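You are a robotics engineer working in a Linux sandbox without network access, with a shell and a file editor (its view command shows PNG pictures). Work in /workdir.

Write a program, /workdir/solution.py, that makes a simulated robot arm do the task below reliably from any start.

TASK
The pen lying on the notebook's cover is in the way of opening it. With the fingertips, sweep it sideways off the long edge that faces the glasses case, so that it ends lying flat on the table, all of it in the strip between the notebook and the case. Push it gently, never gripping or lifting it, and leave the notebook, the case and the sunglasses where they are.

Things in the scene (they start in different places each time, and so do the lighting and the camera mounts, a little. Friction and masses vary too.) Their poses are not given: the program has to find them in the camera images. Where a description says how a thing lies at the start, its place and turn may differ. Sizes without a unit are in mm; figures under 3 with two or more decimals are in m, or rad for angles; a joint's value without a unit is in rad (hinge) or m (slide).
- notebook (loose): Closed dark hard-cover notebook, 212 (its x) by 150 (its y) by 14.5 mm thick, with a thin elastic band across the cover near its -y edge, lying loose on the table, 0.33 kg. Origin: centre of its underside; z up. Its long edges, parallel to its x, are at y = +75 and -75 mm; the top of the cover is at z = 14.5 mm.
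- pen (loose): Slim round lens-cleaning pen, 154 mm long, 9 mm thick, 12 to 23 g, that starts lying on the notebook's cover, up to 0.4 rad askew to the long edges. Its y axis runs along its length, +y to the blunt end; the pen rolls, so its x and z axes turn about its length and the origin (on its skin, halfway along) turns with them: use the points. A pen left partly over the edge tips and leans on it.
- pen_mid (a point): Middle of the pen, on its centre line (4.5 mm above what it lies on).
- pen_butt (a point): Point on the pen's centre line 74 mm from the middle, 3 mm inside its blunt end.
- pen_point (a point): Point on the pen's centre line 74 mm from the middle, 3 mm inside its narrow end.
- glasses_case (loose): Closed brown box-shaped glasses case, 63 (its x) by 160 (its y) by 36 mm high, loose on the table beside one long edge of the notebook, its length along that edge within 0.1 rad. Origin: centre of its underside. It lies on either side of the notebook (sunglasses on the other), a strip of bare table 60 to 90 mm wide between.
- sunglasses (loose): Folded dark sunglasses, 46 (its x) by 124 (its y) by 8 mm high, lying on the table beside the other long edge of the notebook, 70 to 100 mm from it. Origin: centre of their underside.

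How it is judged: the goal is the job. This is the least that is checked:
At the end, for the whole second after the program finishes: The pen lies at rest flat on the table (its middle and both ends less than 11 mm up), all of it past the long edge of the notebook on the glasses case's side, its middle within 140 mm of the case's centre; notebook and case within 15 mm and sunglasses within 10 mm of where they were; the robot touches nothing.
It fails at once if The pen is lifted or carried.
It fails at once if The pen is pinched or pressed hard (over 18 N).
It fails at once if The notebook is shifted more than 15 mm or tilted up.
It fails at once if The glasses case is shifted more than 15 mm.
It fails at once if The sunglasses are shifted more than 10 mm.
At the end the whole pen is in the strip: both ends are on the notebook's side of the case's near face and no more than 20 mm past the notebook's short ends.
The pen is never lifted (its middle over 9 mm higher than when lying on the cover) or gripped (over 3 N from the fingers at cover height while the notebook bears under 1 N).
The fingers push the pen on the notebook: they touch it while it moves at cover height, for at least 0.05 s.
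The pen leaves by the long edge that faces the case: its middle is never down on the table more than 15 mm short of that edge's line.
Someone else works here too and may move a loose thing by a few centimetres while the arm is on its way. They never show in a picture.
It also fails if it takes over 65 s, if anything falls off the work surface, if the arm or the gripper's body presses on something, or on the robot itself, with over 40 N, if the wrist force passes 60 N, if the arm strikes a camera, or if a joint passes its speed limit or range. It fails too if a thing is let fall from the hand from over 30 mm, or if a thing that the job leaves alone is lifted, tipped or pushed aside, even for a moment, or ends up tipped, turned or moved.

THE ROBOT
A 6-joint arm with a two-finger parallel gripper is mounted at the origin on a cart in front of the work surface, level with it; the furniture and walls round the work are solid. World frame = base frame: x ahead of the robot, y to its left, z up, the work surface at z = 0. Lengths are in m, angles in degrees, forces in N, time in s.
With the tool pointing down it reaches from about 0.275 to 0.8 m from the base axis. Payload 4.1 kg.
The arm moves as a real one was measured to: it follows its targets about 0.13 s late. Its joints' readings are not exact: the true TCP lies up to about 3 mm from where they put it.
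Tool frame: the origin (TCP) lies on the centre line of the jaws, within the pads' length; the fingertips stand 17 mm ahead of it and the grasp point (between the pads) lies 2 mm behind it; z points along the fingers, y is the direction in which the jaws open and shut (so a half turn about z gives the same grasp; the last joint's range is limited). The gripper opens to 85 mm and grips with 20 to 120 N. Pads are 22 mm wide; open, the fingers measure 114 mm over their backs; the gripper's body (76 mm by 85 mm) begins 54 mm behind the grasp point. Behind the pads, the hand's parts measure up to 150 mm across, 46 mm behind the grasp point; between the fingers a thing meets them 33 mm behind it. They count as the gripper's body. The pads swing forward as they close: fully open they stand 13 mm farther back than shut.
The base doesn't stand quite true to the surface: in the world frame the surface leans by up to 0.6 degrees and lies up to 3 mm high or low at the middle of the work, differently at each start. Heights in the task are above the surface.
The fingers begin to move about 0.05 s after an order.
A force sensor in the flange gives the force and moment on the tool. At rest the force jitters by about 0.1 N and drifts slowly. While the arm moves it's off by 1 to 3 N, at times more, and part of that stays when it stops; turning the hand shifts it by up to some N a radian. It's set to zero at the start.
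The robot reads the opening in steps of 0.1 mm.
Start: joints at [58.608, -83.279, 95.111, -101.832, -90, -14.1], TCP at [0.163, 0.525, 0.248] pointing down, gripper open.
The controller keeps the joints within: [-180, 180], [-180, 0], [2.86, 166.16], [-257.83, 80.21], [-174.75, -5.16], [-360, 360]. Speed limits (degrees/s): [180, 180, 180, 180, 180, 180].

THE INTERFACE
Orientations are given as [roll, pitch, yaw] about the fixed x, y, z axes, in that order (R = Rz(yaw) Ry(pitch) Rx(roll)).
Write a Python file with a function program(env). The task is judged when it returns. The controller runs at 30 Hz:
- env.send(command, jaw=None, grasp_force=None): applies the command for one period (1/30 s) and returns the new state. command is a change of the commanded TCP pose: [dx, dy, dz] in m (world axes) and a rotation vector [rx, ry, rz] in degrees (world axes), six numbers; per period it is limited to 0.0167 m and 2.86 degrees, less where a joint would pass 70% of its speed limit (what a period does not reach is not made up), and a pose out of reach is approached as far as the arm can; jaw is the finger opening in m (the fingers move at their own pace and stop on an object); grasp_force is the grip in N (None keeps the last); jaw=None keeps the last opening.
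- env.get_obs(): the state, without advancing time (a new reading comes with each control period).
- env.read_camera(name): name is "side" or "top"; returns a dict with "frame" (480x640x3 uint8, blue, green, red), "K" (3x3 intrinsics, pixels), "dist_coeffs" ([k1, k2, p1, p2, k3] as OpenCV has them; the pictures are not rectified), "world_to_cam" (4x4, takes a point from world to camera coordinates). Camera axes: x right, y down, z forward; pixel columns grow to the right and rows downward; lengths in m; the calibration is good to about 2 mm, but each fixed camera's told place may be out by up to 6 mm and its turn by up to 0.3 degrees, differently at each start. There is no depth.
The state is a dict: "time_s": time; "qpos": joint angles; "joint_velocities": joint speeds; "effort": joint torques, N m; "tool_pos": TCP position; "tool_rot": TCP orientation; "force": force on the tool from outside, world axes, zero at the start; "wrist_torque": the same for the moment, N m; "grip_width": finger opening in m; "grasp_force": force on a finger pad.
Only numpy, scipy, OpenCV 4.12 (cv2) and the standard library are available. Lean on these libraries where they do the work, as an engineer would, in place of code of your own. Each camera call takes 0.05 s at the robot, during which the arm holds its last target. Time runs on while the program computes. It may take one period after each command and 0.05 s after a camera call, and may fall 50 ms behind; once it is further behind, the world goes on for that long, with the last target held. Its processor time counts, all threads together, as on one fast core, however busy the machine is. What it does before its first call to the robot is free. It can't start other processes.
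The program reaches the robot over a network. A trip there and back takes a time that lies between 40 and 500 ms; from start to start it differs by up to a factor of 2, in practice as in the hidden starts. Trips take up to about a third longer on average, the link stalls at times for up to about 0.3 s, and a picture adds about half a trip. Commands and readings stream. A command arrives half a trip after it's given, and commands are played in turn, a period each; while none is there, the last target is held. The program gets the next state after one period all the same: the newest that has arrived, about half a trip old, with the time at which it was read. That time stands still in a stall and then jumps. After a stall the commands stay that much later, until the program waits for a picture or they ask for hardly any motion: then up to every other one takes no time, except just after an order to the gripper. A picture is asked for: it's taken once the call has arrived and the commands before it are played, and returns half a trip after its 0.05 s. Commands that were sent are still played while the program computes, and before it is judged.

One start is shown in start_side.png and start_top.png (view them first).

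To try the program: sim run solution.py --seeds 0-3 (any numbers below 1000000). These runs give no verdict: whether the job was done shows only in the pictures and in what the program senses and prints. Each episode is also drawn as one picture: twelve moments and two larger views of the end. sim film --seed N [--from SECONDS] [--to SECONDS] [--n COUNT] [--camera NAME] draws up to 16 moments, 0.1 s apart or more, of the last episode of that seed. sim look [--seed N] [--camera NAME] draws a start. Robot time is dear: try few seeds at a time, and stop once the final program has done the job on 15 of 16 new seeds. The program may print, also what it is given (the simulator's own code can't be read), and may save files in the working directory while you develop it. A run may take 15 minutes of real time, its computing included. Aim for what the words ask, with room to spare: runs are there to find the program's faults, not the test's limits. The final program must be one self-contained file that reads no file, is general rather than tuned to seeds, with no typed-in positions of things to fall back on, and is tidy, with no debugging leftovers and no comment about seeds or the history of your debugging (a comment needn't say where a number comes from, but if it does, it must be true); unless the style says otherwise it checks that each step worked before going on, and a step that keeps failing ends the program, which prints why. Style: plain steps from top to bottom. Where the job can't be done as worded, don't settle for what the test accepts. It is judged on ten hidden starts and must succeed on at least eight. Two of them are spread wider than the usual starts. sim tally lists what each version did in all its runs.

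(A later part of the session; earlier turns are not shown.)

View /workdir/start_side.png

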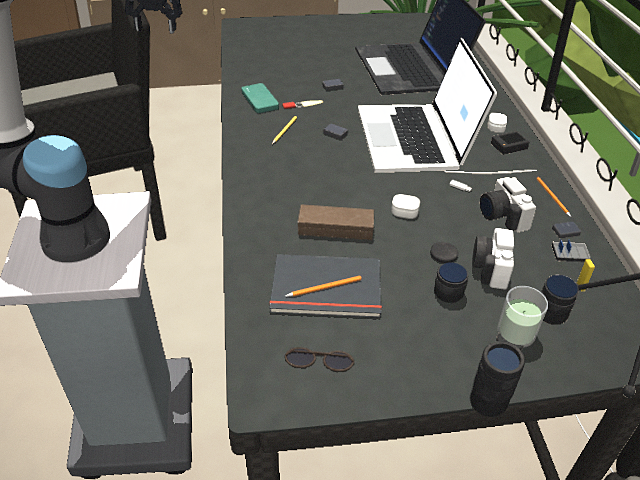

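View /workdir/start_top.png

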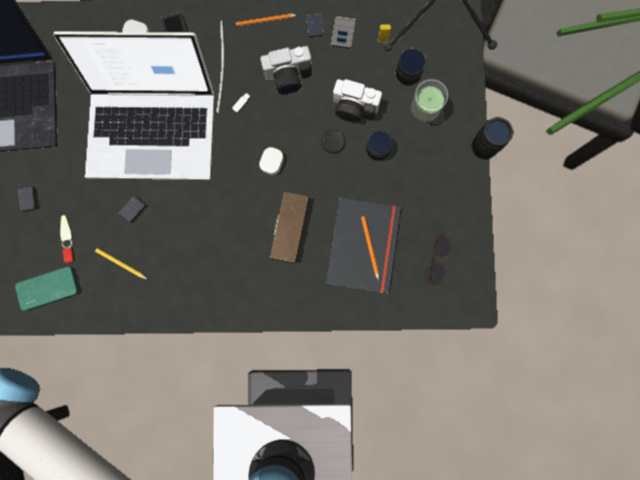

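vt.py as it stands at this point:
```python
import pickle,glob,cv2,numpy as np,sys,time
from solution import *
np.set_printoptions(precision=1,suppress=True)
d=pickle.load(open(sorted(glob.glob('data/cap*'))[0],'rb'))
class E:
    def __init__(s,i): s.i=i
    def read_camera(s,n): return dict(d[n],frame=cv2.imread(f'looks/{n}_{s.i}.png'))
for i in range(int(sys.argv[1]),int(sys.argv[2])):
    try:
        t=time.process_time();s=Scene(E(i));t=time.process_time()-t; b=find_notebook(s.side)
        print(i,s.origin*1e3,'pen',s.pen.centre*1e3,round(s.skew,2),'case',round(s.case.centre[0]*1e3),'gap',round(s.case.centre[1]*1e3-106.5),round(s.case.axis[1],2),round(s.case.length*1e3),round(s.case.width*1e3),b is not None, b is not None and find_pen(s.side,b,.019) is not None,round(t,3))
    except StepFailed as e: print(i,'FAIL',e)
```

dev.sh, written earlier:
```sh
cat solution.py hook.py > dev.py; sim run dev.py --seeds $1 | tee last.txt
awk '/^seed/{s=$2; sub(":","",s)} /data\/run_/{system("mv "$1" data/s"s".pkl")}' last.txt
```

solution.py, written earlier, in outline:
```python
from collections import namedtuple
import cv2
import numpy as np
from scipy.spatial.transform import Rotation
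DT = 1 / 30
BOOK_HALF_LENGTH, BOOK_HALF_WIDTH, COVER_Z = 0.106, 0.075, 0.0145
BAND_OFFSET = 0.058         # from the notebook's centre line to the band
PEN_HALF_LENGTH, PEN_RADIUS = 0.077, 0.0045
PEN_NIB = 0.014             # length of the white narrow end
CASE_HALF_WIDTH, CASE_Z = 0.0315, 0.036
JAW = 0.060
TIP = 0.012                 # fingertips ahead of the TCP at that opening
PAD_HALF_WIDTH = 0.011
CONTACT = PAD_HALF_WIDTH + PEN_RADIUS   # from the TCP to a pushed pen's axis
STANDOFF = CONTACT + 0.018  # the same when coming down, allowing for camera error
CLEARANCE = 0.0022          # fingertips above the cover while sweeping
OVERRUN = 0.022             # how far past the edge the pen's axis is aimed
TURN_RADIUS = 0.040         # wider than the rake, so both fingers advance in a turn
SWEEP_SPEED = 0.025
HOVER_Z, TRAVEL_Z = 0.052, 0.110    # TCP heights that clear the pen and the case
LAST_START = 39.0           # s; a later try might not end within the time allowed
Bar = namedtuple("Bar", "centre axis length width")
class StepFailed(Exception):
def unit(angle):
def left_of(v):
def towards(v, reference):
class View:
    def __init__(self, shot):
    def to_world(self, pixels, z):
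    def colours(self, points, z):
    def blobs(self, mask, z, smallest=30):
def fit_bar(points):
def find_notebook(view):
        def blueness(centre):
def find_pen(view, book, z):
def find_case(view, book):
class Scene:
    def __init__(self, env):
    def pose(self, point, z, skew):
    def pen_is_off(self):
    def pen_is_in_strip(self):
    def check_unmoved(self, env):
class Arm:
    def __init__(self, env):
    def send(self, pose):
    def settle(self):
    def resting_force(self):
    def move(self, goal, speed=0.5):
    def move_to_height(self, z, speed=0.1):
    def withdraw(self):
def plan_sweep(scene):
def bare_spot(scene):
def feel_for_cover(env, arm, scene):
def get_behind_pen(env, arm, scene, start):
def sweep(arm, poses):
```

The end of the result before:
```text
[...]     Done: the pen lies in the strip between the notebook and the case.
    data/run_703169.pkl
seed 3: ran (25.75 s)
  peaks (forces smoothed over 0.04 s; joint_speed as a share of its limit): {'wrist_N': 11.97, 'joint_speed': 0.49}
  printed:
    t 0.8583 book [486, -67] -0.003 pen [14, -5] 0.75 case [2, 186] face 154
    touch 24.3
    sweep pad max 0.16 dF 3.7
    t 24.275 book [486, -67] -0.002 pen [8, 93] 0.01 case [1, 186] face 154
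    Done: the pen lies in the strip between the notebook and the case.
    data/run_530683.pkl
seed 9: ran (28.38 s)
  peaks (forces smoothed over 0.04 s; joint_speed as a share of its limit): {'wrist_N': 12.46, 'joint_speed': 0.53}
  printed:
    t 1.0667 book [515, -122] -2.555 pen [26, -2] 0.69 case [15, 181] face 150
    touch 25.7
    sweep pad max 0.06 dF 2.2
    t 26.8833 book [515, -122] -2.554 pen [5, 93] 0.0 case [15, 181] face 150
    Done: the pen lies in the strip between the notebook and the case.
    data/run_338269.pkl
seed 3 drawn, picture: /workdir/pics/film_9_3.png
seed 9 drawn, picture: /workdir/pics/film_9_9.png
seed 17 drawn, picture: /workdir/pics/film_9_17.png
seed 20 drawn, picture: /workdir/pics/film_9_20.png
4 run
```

```bash
cd /workdir; sim film --seed 17 --from 12 --to 19 --n 12 --camera side
```

```bash
cd /workdir; bash dev.sh 2,4,5,8,12,22
```

```text
picture: /workdir/pics/part_0_17.png
```

```text
seed 2: ran (25.34 s)
  peaks (forces smoothed over 0.04 s; joint_speed as a share of its limit): {'wrist_N': 10.02, 'joint_speed': 0.36}
  printed:
    t 0.7583 book [536, -140] 2.976 pen [8, -5] 0.39 case [2, 185] face 153
    touch 25.4
    sweep pad max 0.06 dF 2.6
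    t 23.8833 book [536, -140] 2.976 pen [1, 92] 0.0 case [2, 185] face 153
    Done: the pen lies in the strip between the notebook and the case.
    data/run_304777.pkl
seed 4: ran (24.36 s)
  peaks (forces smoothed over 0.04 s; joint_speed as a share of its limit): {'wrist_N': 12.07, 'joint_speed': 0.36}
  printed:
    t 1.0417 book [506, -144] -0.248 pen [11, 3] 0.49 case [11, 186] face 155
    touch 29.4
    sweep pad max 0.09 dF 2.8
    t 22.8583 book [506, -144] -0.248 pen [2, 95] 0.0 case [11, 186] face 155
    Done: the pen lies in the strip between the notebook and the case.
    data/run_539743.pkl
seed 5: ran (21.42 s)
  peaks (forces smoothed over 0.04 s; joint_speed as a share of its limit): {'wrist_N': 15.55, 'joint_speed': 0.31}
  printed:
    t 0.9333 book [536, -79] -0.158 pen [-11, 12] -0.48 case [1, 178] face 147
    touch 25.5
    sweep pad max 0.09 dF 3.1
    t 19.9917 book [536, -79] -0.157 pen [0, 93] 0.0 case [2, 178] face 147
    Done: the pen lies in the strip between the notebook and the case.
    data/run_393635.pkl
seed 8: ran (19.47 s)
  peaks (forces smoothed over 0.04 s; joint_speed as a share of its limit): {'wrist_N': 11.91, 'joint_speed': 0.51}
  printed:
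    t 0.6833 book [525, 48] -2.7 pen [-16, 27] 0.23 case [9, 193] face 161
    touch 25.9
    sweep pad max 0.07 dF 2.2
    t 18.0583 book [525, 48] -2.701 pen [-10, 92] 0.0 case [9, 193] face 161
    Done: the pen lies in the strip between the notebook and the case.
    data/run_520054.pkl
seed 12: ran (25.51 s)
  peaks (forces smoothed over 0.04 s; joint_speed as a share of its limit): {'wrist_N': 11.41, 'joint_speed': 0.39}
  printed:
    t 1.175 book [521, 60] 0.124 pen [19, 2] -0.29 case [12, 192] face 161
    touch 26.7
    sweep pad max 0.06 dF 2.4
    t 24.0 book [521, 60] 0.126 pen [6, 95] 0.0 case [12, 192] face 161
    Done: the pen lies in the strip between the notebook and the case.
    data/run_644406.pkl
seed 22: ran (24.9 s)
  peaks (forces smoothed over 0.04 s; joint_speed as a share of its limit): {'wrist_N': 12.31, 'joint_speed': 0.28}
  printed:
    t 1.0083 book [542, -254] 2.705 pen [2, 33] 0.23 case [-14, 188] face 157
    touch 25.4
    sweep pad max 0.05 dF 2.1
    t 23.425 book [542, -254] 2.706 pen [0, 95] 0.0 case [-14, 188] face 157
    Done: the pen lies in the strip between the notebook and the case.
    data/run_314829.pkl
seed 2 drawn, picture: /workdir/pics/film_15_2.png
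seed 4 drawn, picture: /workdir/pics/film_15_4.png
seed 5 drawn, picture: /workdir/pics/film_15_5.png
seed 8 drawn, picture: /workdir/pics/film_15_8.png
seed 12 drawn, picture: /workdir/pics/film_15_12.png
seed 22 drawn, picture: /workdir/pics/film_15_22.png
6 run
```

View /workdir/pics/part_0_17.png

```bash
cd /workdir; cat solution.py | sed -n 135,200p; sim tally; ls data
```

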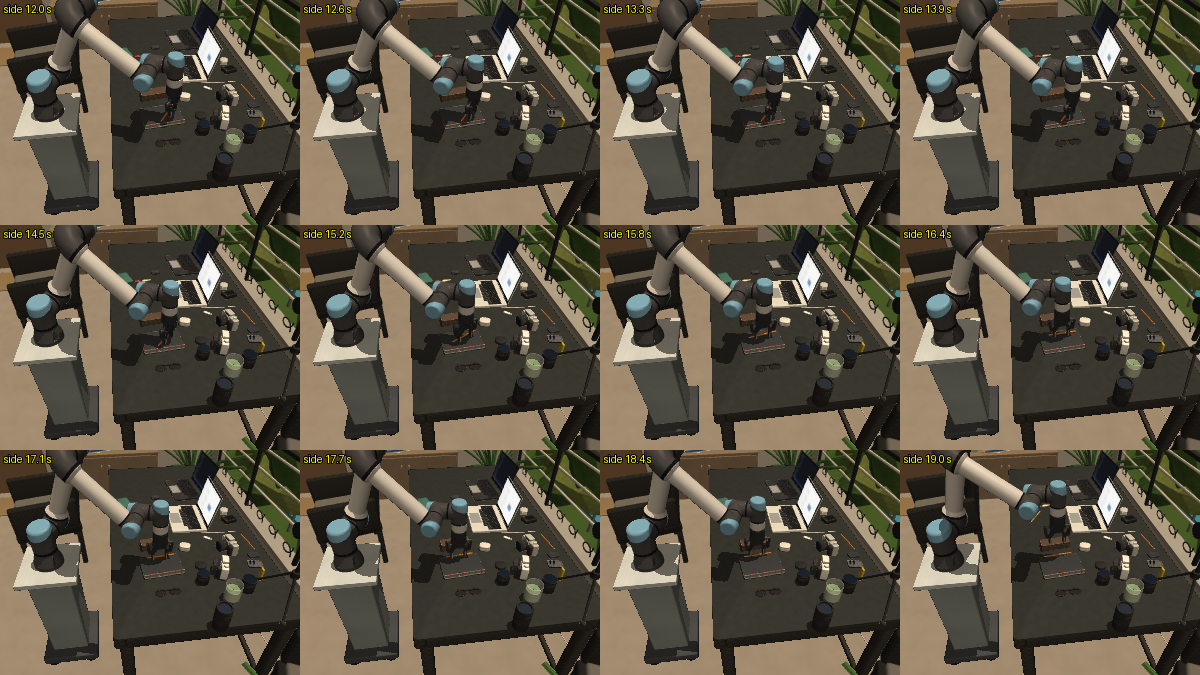

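```text
                       key=lambda a: view.colours(bar.centre + beyond * a, z)[:, 0].mean())
            return Bar(bar.centre + axis * PEN_NIB / 2, axis, 2 * PEN_HALF_LENGTH, bar.width)
    return None


def find_case(view, book):
    """The brown lid beside the notebook. Cutting along edges parts it from the brownish floor."""
    edges = cv2.morphologyEx(view.image[..., 2], cv2.MORPH_GRADIENT, np.ones((3, 3)))
    for mask in (view.brown * (edges < 25), view.brown):
        for bar in map(fit_bar, view.blobs(mask, CASE_Z)):
            if (0.13 < bar.length < 0.19 and 0.04 < bar.width < 0.085
                    and np.linalg.norm(bar.centre - book.centre) < 0.3):
                return bar
    return None


class Scene:
    """What both cameras show while the arm is out of the way.

    Notebook coordinates are (along, out): along the long edges, and out towards the case.
    """

    def __init__(self, env):
        top, self.side = View(env.read_camera("top")), View(env.read_camera("side"))
        book = find_notebook(top)
        if book is None:
            raise StepFailed("cannot see the notebook")
        case, pen = find_case(top, book), find_pen(top, book, COVER_Z + PEN_RADIUS)
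        if pen and abs((pen.centre - book.centre) @ left_of(book.axis)) > BOOK_HALF_WIDTH:
            pen = find_pen(top, book, PEN_RADIUS)
        if case is None or pen is None:
            raise StepFailed("cannot see the " + ("pen" if pen is None else "glasses case"))

        # Places relative to the notebook come from one picture, so that camera's error cancels.
        out = towards(left_of(book.axis), case.centre - book.centre)
        self.axes = np.array([-left_of(out), out])
        self.pen, self.case = (
            bar._replace(centre=self.axes @ (bar.centre - book.centre),
                         axis=towards(self.axes @ bar.axis, unit(0))) for bar in (pen, case))
        self.pen_ends = self.pen.centre + np.outer((-1, 1), PEN_HALF_LENGTH * self.pen.axis)
        self.skew = np.arctan2(self.pen.axis[1], self.pen.axis[0])
        self.case_face = self.case.centre[1] - CASE_HALF_WIDTH

        # The notebook's own place is averaged over both cameras.
        self.origin = book.centre
        second = find_notebook(self.side)
        if second is not None and np.linalg.norm(second.centre - book.centre) < 0.03:
            self.origin = 0.55 * book.centre + 0.45 * second.centre

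    def pose(self, point, z, skew):
        """Tool pose (x, y, z, yaw) at a notebook point, the fingers' line askew to the long edges."""
        ahead = towards(self.axes[0], unit(0))
        yaw = np.arctan2(ahead[1], ahead[0]) + np.pi / 2 + skew
        return np.r_[self.origin + point @ self.axes, z, yaw]

    def pen_is_off(self):
        return self.pen_ends[:, 1].min() > BOOK_HALF_WIDTH + 0.002

    def pen_is_in_strip(self):
        from_case = (self.case.centre - self.pen_ends) @ left_of(self.case.axis)
        return (self.pen_is_off() and from_case.min() > CASE_HALF_WIDTH
                and abs(self.pen_ends[:, 0]).max() < BOOK_HALF_LENGTH + 0.02)

    def check_unmoved(self, env):
        """The arm can hide a thing's colour, but only a move makes it show in a new place."""
        now = View(env.read_camera("side"))
version 1, cap.py: 3 runs, on seeds 0-2; peak wrist force 0 N, highest fall 0 mm, largest shift of a thing to be left alone 0 mm
version 2, dev.py: 2 runs, on seeds 0-1; peak wrist force 17 N, highest fall 2 mm, largest shift of a thing to be left alone 0 mm
version 3, dev.py: 10 runs, on seeds 2-5,8-9,12,17,20,22; peak wrist force 16 N, highest fall 3 mm, largest shift of a thing to be left alone 0 mm
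The program as it stands hasn't run.
cap_26137.pkl
cap_46126.pkl
cap_99990.pkl
s0.pkl
s1.pkl
s12.pkl
s17.pkl
s2.pkl
s20.pkl
s22.pkl
s3.pkl
s4.pkl
s5.pkl
s8.pkl
s9.pkl
```

```bash
cd /workdir; cat > ba.py <<'E'
import pickle,sys,cv2,numpy as np
ims=[]
for s in sys.argv[1:]:
    l,p=pickle.load(open(f'data/s{s}.pkl','rb')); t=[q[3]['frame'][130:340,140:500] for q in p if q[0]=='top']
    im=np.hstack([t[-1],cv2.convertScaleAbs(cv2.absdiff(t[0],t[-1]),alpha=4)]); cv2.putText(im,s,(5,200),0,.6,(0,255,255),2); ims.append(im)
while len(ims)%3: ims.append(ims[0]*0)
cv2.imwrite('z.png',np.vstack([np.hstack(ims[i:i+3]) for i in range(0,len(ims),3)]))
E
python3 ba.py 0 1 2 3 4 5 8 9 12 17 20 22
cat > mv.py <<'E'
# shift the pen (or band, case) in the reference picture; is the difference caught from the real hover picture?
import pickle,cv2,numpy as np
from solution import *
class E:
    def __init__(s,p): s.p=list(p)
    def read_camera(s,n): return s.p.pop(0)[3]
for sd in (2,3,4,5,8,9,12,17,20,22):
    l,p=pickle.load(open(f'data/s{sd}.pkl','rb')); sc=Scene(E(p)); v=sc.side; im0=v.image.copy()
    b=find_notebook(v); pen=find_pen(v,b,.019)
    pr=lambda q,z=.019:cv2.projectPoints(np.r_[q,z][None],cv2.Rodrigues(v.R)[0],v.t,v.K,v.dist)[0].ravel()
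    m=np.zeros((480,640),'u1'); cv2.line(m,tuple(pr(pen.centre-.075*pen.axis).round().astype(int)),tuple(pr(pen.centre+.075*pen.axis).round().astype(int)),1,9)
    out=[]
    for d in (.01,.02,.03):
        r=''
        for a in np.arange(8)*np.pi/4:
            sh=(pr(pen.centre+d*(np.cos(a)*pen.axis+np.sin(a)*left_of(pen.axis)))-pr(pen.centre)).round().astype(int)
            im=im0.copy(); im[m>0]=(80,75,70); y,x=np.nonzero(m); im[y+sh[1],x+sh[0]]=im0[y,x]; v.image=im
            try: sc.check_unmoved(E(p[2:])); r+='.'
            except StepFailed: r+='Y'
        out.append(r)
    print(sd,out)
E
python3 mv.py
```

View /workdir/z.png

```bash
cd /workdir; for s in $(seq 30 129); do for c in top side; do p=$(sim look --seed $s --camera $c | awk '{print $2}'); mv $p looks/${c}_$s.png; done; done; python3 vt.py 30 130
```

```text
2 ['YYY.YYYY', 'YYYYYYYY', 'YYYYYYYY']
3 ['..YY..YY', 'YYYYYYYY', 'YYYYYYYY']
4 ['YYYYYYYY', 'YYYYYYYY', 'YYYYYYYY']
5 ['.YYY..Y.', 'YYYY.YYY', 'YYYY.YYY']
8 ['..Y..YYY', 'YYYYYYYY', 'YYYYYYYY']
9 ['.YYY.YYY', 'YYYYYYYY', 'YYYYYYYY']
12 ['..Y..YYY', '.YYYYYYY', 'YYYYYYYY']
17 ['.YYY.YYY', 'YYYY.YYY', 'YYYY.YYY']
20 ['YYYYYYYY', 'YYYYYYYY', 'YYYYYYYY']
22 ['YYYYYYYY', 'YYYYYYYY', 'YYYYYYYY']
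```

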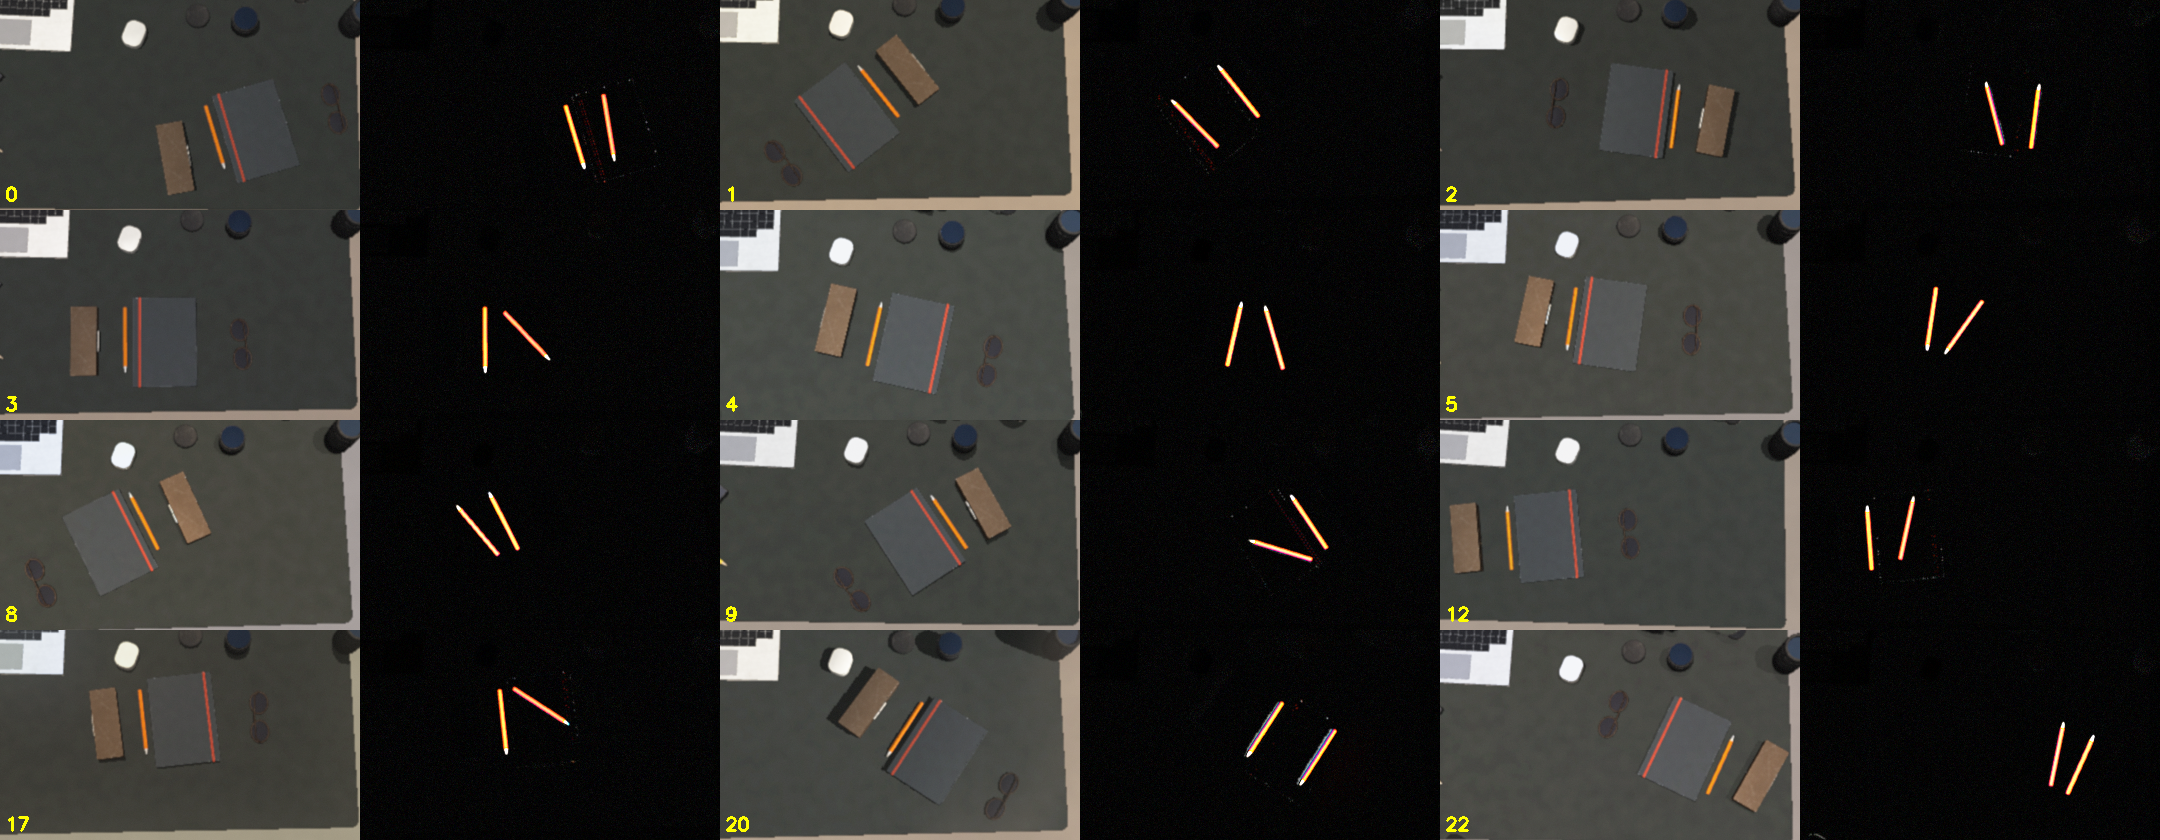

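```text
30 [ 549.9 -110.7] pen [-1.3 27.9] -0.29 case -10 gap 81 0.02 153 54 True True 0.109
31 [ 526.2 -202.6] pen [13.7 12.7] -0.67 case 14 gap 73 0.1 151 53 True True 0.038
32 [526.8 -40.6] pen [23.3 -9.3] 0.55 case -3 gap 72 0.01 153 54 True True 0.033
33 [479.3 -70.7] pen [-20.   36.8] 0.3 case -10 gap 78 -0.09 152 53 True True 0.031
34 [541.2 -69. ] pen [ 23.1 -11.2] -0.75 case -8 gap 87 0.03 154 54 True True 0.031
35 [ 510.7 -159.8] pen [  5.3 -27.7] -0.09 case -14 gap 83 -0.07 153 54 True True 0.035
36 [502.1  -4. ] pen [-16.5 -16.2] 0.58 case -6 gap 72 -0.03 152 53 True True 0.033
37 [ 551.6 -165.2] pen [-23.7  -6.9] 0.66 case 7 gap 86 0.04 152 54 True True 0.033
38 [ 594.7 -116.9] pen [-2.7 16.6] -0.02 case -4 gap 81 -0.08 154 55 True True 0.033
39 [566.9 -26.1] pen [ -2.1 -26. ] 0.3 case 8 gap 85 0.03 152 53 True True 0.033
40 [ 490.7 -162.3] pen [13.4 -3.6] -0.38 case -4 gap 90 -0.08 154 55 True True 0.033
41 [505.8  82.8] pen [ 2.7 -5.2] -0.76 case -7 gap 81 0.08 154 54 True True 0.039
42 [ 440.3 -156.3] pen [  0.3 -12.5] 0.38 case -4 gap 74 0.08 153 54 True True 0.033
43 [ 551.4 -191.7] pen [-32.9   5.7] -0.71 case 6 gap 84 0.08 153 53 True True 0.031
44 [ 477.  -203.4] pen [-22.7 -18.3] 0.57 case -14 gap 72 -0.01 153 53 True True 0.033
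45 [ 560.  -100.2] pen [-18.5  18.8] -0.42 case -2 gap 81 0.07 153 54 True True 0.035
46 [ 570.9 -120.2] pen [-14.3   3.6] 0.1 case -9 gap 90 -0.0 154 53 True True 0.035
47 [589.8 -77.5] pen [ 7.8 27.8] 0.0 case 0 gap 76 0.06 156 55 True True 0.033
48 [ 482.7 -148.9] pen [-15.   15.8] 0.23 case 1 gap 81 -0.08 150 52 True True 0.033
49 [525.1 -34.4] pen [ 12.3 -35.6] 0.01 case 0 gap 71 0.02 153 53 True True 0.034
50 [568.3 -63.5] pen [-0.3 -1.3] 0.85 case -3 gap 73 -0.02 153 54 True True 0.034
51 [596.7 -26.6] pen [14.4  7.8] 0.06 case -3 gap 80 0.06 154 53 True True 0.035
52 [507.4   9.1] pen [-28.9  -8. ] 0.63 case -7 gap 86 -0.01 153 54 True True 0.035
53 [526.3 -36.5] pen [-13.6 -11.9] 0.44 case -3 gap 78 -0.04 153 55 True True 0.033
54 [521.3  53.9] pen [1.3 5.8] 0.62 case 11 gap 84 0.04 150 53 True True 0.036
55 [517.4   7.1] pen [-9.4 29.1] -0.4 case 13 gap 84 0.02 154 55 True True 0.033
56 [ 521.5 -162.4] pen [13.5  5. ] -0.7 case -10 gap 86 0.02 150 53 True True 0.033
57 [ 459.1 -193.9] pen [-15.8   5.7] -0.2 case -13 gap 73 0.0 153 55 True True 0.033
58 [489.2   9.5] pen [-31.2  -0.8] 0.79 case -13 gap 81 -0.05 152 54 True True 0.034
59 [478.2 -48.4] pen [-4.  21.1] -0.18 case -11 gap 85 0.04 151 52 True True 0.035
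60 [ 511.3 -290.3] pen [-6.6 13.5] -0.53 case -5 gap 78 -0.09 155 54 True True 0.034
61 [515.8  62. ] pen [-11.3   1.6] 0.19 case -9 gap 84 0.02 154 54 True True 0.032
62 [ 547.9 -120.1] pen [ 10.4 -11.9] 0.57 case 9 gap 75 -0.1 153 53 True True 0.032
63 [519.7  47.7] pen [ -6.2 -22.9] 0.28 case 8 gap 81 -0.01 152 53 True True 0.032
64 [524.  26.] pen [-21.5  -5.9] 0.49 case -11 gap 70 0.01 151 52 True True 0.033
65 [474.3 -93.3] pen [-13.9 -30.3] 0.17 case -14 gap 80 -0.09 153 54 True True 0.03
66 [520.2   7.3] pen [-6.2 16.9] -0.2 case 10 gap 75 0.0 151 52 True True 0.031
67 [ 559.  -110.6] pen [14.4  9.3] -0.28 case -10 gap 72 -0.1 151 53 True True 0.031
68 [483.  -57.8] pen [-19.2  -0.6] -0.12 case -14 gap 78 0.05 152 54 True True 0.031
69 [536.7  39.6] pen [ 8.1 21.2] -0.14 case -15 gap 79 0.04 151 53 True True 0.031
70 [571.7 -81.7] pen [-15.9  28.9] 0.16 case 14 gap 85 0.0 147 56 True True 0.032
71 [568.  -98.7] pen [7. 1.] -0.53 case 7 gap 76 -0.03 153 54 True True 0.031
72 [ 540.4 -160.6] pen [-14.1  -7.3] -0.23 case -5 gap 80 -0.03 153 53 True True 0.031
73 [ 505.3 -115.8] pen [ 18.2 -19.4] -0.5 case 2 gap 75 -0.08 152 54 True True 0.031
74 [533.6 -81.3] pen [-12.3 -27.8] 0.31 case 14 gap 86 0.09 156 55 True True 0.032
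75 [531.5 -84.3] pen [ -5.9 -28.6] 0.09 case 14 gap 85 0.06 151 53 True True 0.032
76 [573.8 -64.8] pen [ 1.4 10.1] -0.64 case -10 gap 78 -0.08 155 55 True True 0.032
77 [547.8   3.3] pen [14.7  9.5] -0.61 case -3 gap 81 0.02 151 52 True True 0.029
78 [505.2 117.4] pen [-6.5 19.2] 0.09 case -6 gap 78 -0.05 153 53 True True 0.032
79 [548.8 -50.6] pen [-19.6  -1.7] 0.91 case 13 gap 89 0.02 155 55 True True 0.031
80 [517.6 -88.1] pen [-0.1  7.2] 0.43 case 9 gap 74 -0.04 155 54 True True 0.033
81 [ 489.8 -200.6] pen [ 5.2 16.5] -0.01 case -6 gap 68 0.05 152 54 True True 0.043
82 [548.5  62.3] pen [13.1 13.6] 0.55 case -10 gap 87 -0.03 152 53 True True 0.033
83 [ 540.1 -235.5] pen [ -4.7 -40.9] -0.28 case -6 gap 84 0.01 156 55 True True 0.033
84 [477.  -33.9] pen [-7.8 23.3] -0.44 case -6 gap 88 -0.02 155 54 True True 0.033
85 [564.4 -59.9] pen [17.1 10.3] -0.38 case 13 gap 71 0.0 154 54 True True 0.033
86 [554.3 -99.9] pen [-11.8   6.4] -0.23 case -3 gap 76 -0.04 155 55 True True 0.036
87 [593.1 -35.2] pen [-13.    5.8] 0.81 case 6 gap 73 -0.09 153 54 True True 0.032
88 [ 514.3 -114.5] pen [23.9  9.5] 0.74 case -8 gap 71 0.03 154 54 True True 0.032
89 [ 568.  -122.6] pen [ 12.2 -10.6] -0.65 case -6 gap 72 0.09 151 52 True True 0.032
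90 [544.1  84.1] pen [0.9 7.8] 0.06 case 1 gap 79 0.06 155 54 True True 0.03
91 [542.8  14.1] pen [  3.7 -16.9] 0.33 case -11 gap 83 0.07 155 55 True True 0.03
92 [508.1 -76.9] pen [-24.5   8.4] -0.51 case 4 gap 68 -0.06 152 54 True True 0.032
93 [ 564.3 -114. ] pen [10.6  6. ] 0.49 case 10 gap 75 0.1 150 52 True True 0.032
94 [ 596.4 -148.6] pen [  9.4 -21.6] 0.46 case -11 gap 85 0.06 152 53 True True 0.03
95 [578.6 -10.1] pen [ 4.2 -0.7] 0.22 case 6 gap 78 0.0 157 55 True True 0.031
96 [591.8 -41.2] pen [ 4.1 27.5] -0.25 case 10 gap 79 -0.07 151 54 True True 0.03
97 [ 495.7 -162.8] pen [14.2 22.5] 0.35 case -4 gap 82 -0.07 154 54 True True 0.03
98 [478.   24.4] pen [-20.1  -3.5] 0.36 case -6 gap 74 -0.09 151 52 True True 0.03
99 [517.9  57.3] pen [-6.8  5.5] -0.02 case 6 gap 82 -0.06 151 54 True True 0.031
100 [526.8  55.3] pen [  2.2 -15. ] -0.34 case -3 gap 79 -0.05 153 54 True True 0.031
101 [515.9 -91.2] pen [-15.  -36.9] -0.27 case 1 gap 87 0.04 150 52 True True 0.031
102 [ 533.9 -145.9] pen [0.3 2.8] 0.29 case 14 gap 74 -0.03 154 53 True True 0.032
103 [ 532.1 -154.1] pen [ 2.4 -4.4] -0.63 case 7 gap 76 0.05 151 52 True True 0.032
104 [528.5 -13.3] pen [-12.   -1.9] -0.63 case -9 gap 76 0.01 155 54 True True 0.033
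105 [559.  -61.2] pen [-17.5  36.2] -0.16 case 2 gap 73 0.05 152 52 True True 0.032
106 [ 529.8 -258. ] pen [-19.3  -0.9] -0.55 case -10 gap 91 -0.2 157 53 True True 0.031
107 [ 519.6 -172.9] pen [-10.1   4.9] -0.59 case 15 gap 87 -0.06 152 53 True True 0.031
108 [486.9 -25.5] pen [-13.4  -0.5] 0.87 case -3 gap 82 0.01 154 54 True True 0.031
109 [538.9 -43.3] pen [ -2.4 -10.7] -0.31 case -6 gap 87 0.01 153 53 True True 0.032
110 [ 571.8 -142.7] pen [ 16.3 -44.6] -0.18 case 13 gap 77 -0.04 153 55 True True 0.034
111 [558.4 -69.9] pen [-17.1  36.1] 0.29 case 13 gap 83 0.04 156 55 True True 0.036
112 [510.7 -15. ] pen [ 19.4 -11. ] -0.32 case -6 gap 82 0.07 153 54 True True 0.033
113 [ 581.6 -148.6] pen [-20.2  36.4] 0.01 case -16 gap 79 0.03 151 51 True True 0.035
114 [ 491.1 -146.4] pen [  0.2 -10.5] -0.16 case 11 gap 72 -0.1 153 54 True True 0.034
115 [495.6 -37.4] pen [-19.5  -6.6] 0.44 case 2 gap 87 -0.07 153 54 True True 0.032
116 [545.4  86.9] pen [26.9  8.7] -0.47 case -4 gap 82 -0.06 155 54 True True 0.032
117 [ 501.3 -158.1] pen [-16.2  35.7] -0.28 case 15 gap 72 -0.04 153 55 True True 0.032
118 [558.6 -63.7] pen [ 16.7 -29.4] -0.2 case -1 gap 82 0.06 151 52 True True 0.032
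119 [562.   15.2] pen [ 8.1 16. ] 0.54 case 8 gap 77 0.07 153 53 True True 0.032
120 [ 546.6 -235.1] pen [ 9.6 11.3] -0.49 case 4 gap 86 0.0 152 53 True True 0.033
121 [ 492.6 -106.8] pen [ -9.7 -12.9] -0.61 case -12 gap 79 0.03 153 54 True True 0.033
122 [ 601.6 -133.2] pen [ 8.9 -4.1] -0.43 case 11 gap 88 0.04 155 55 True True 0.033
123 [ 523.3 -259.7] pen [17.5  9.8] -0.43 case 10 gap 85 -0.05 152 53 True True 0.031
124 [ 511.7 -116.3] pen [ 14.9 -35.4] 0.28 case -2 gap 75 -0.07 153 53 True True 0.034
125 [ 620.4 -150. ] pen [17.  20.8] -0.17 case 8 gap 75 0.05 153 53 True True 0.032
126 [550.6 -22.9] pen [9.6 0.7] -0.3 case 13 gap 82 -0.08 156 55 True True 0.03
127 [ 601.5 -237.7] pen [-21.5  11.5] -0.55 case -15 gap 82 -0.06 155 54 True True 0.032
128 [ 563.1 -129. ] pen [-1.6 32.6] -0.02 case 0 gap 79 -0.04 154 53 True True 0.031
129 [561.4 -27.9] pen [-11.6 -16.2] 0.35 case 13 gap 78 0.09 155 54 True True 0.044
```

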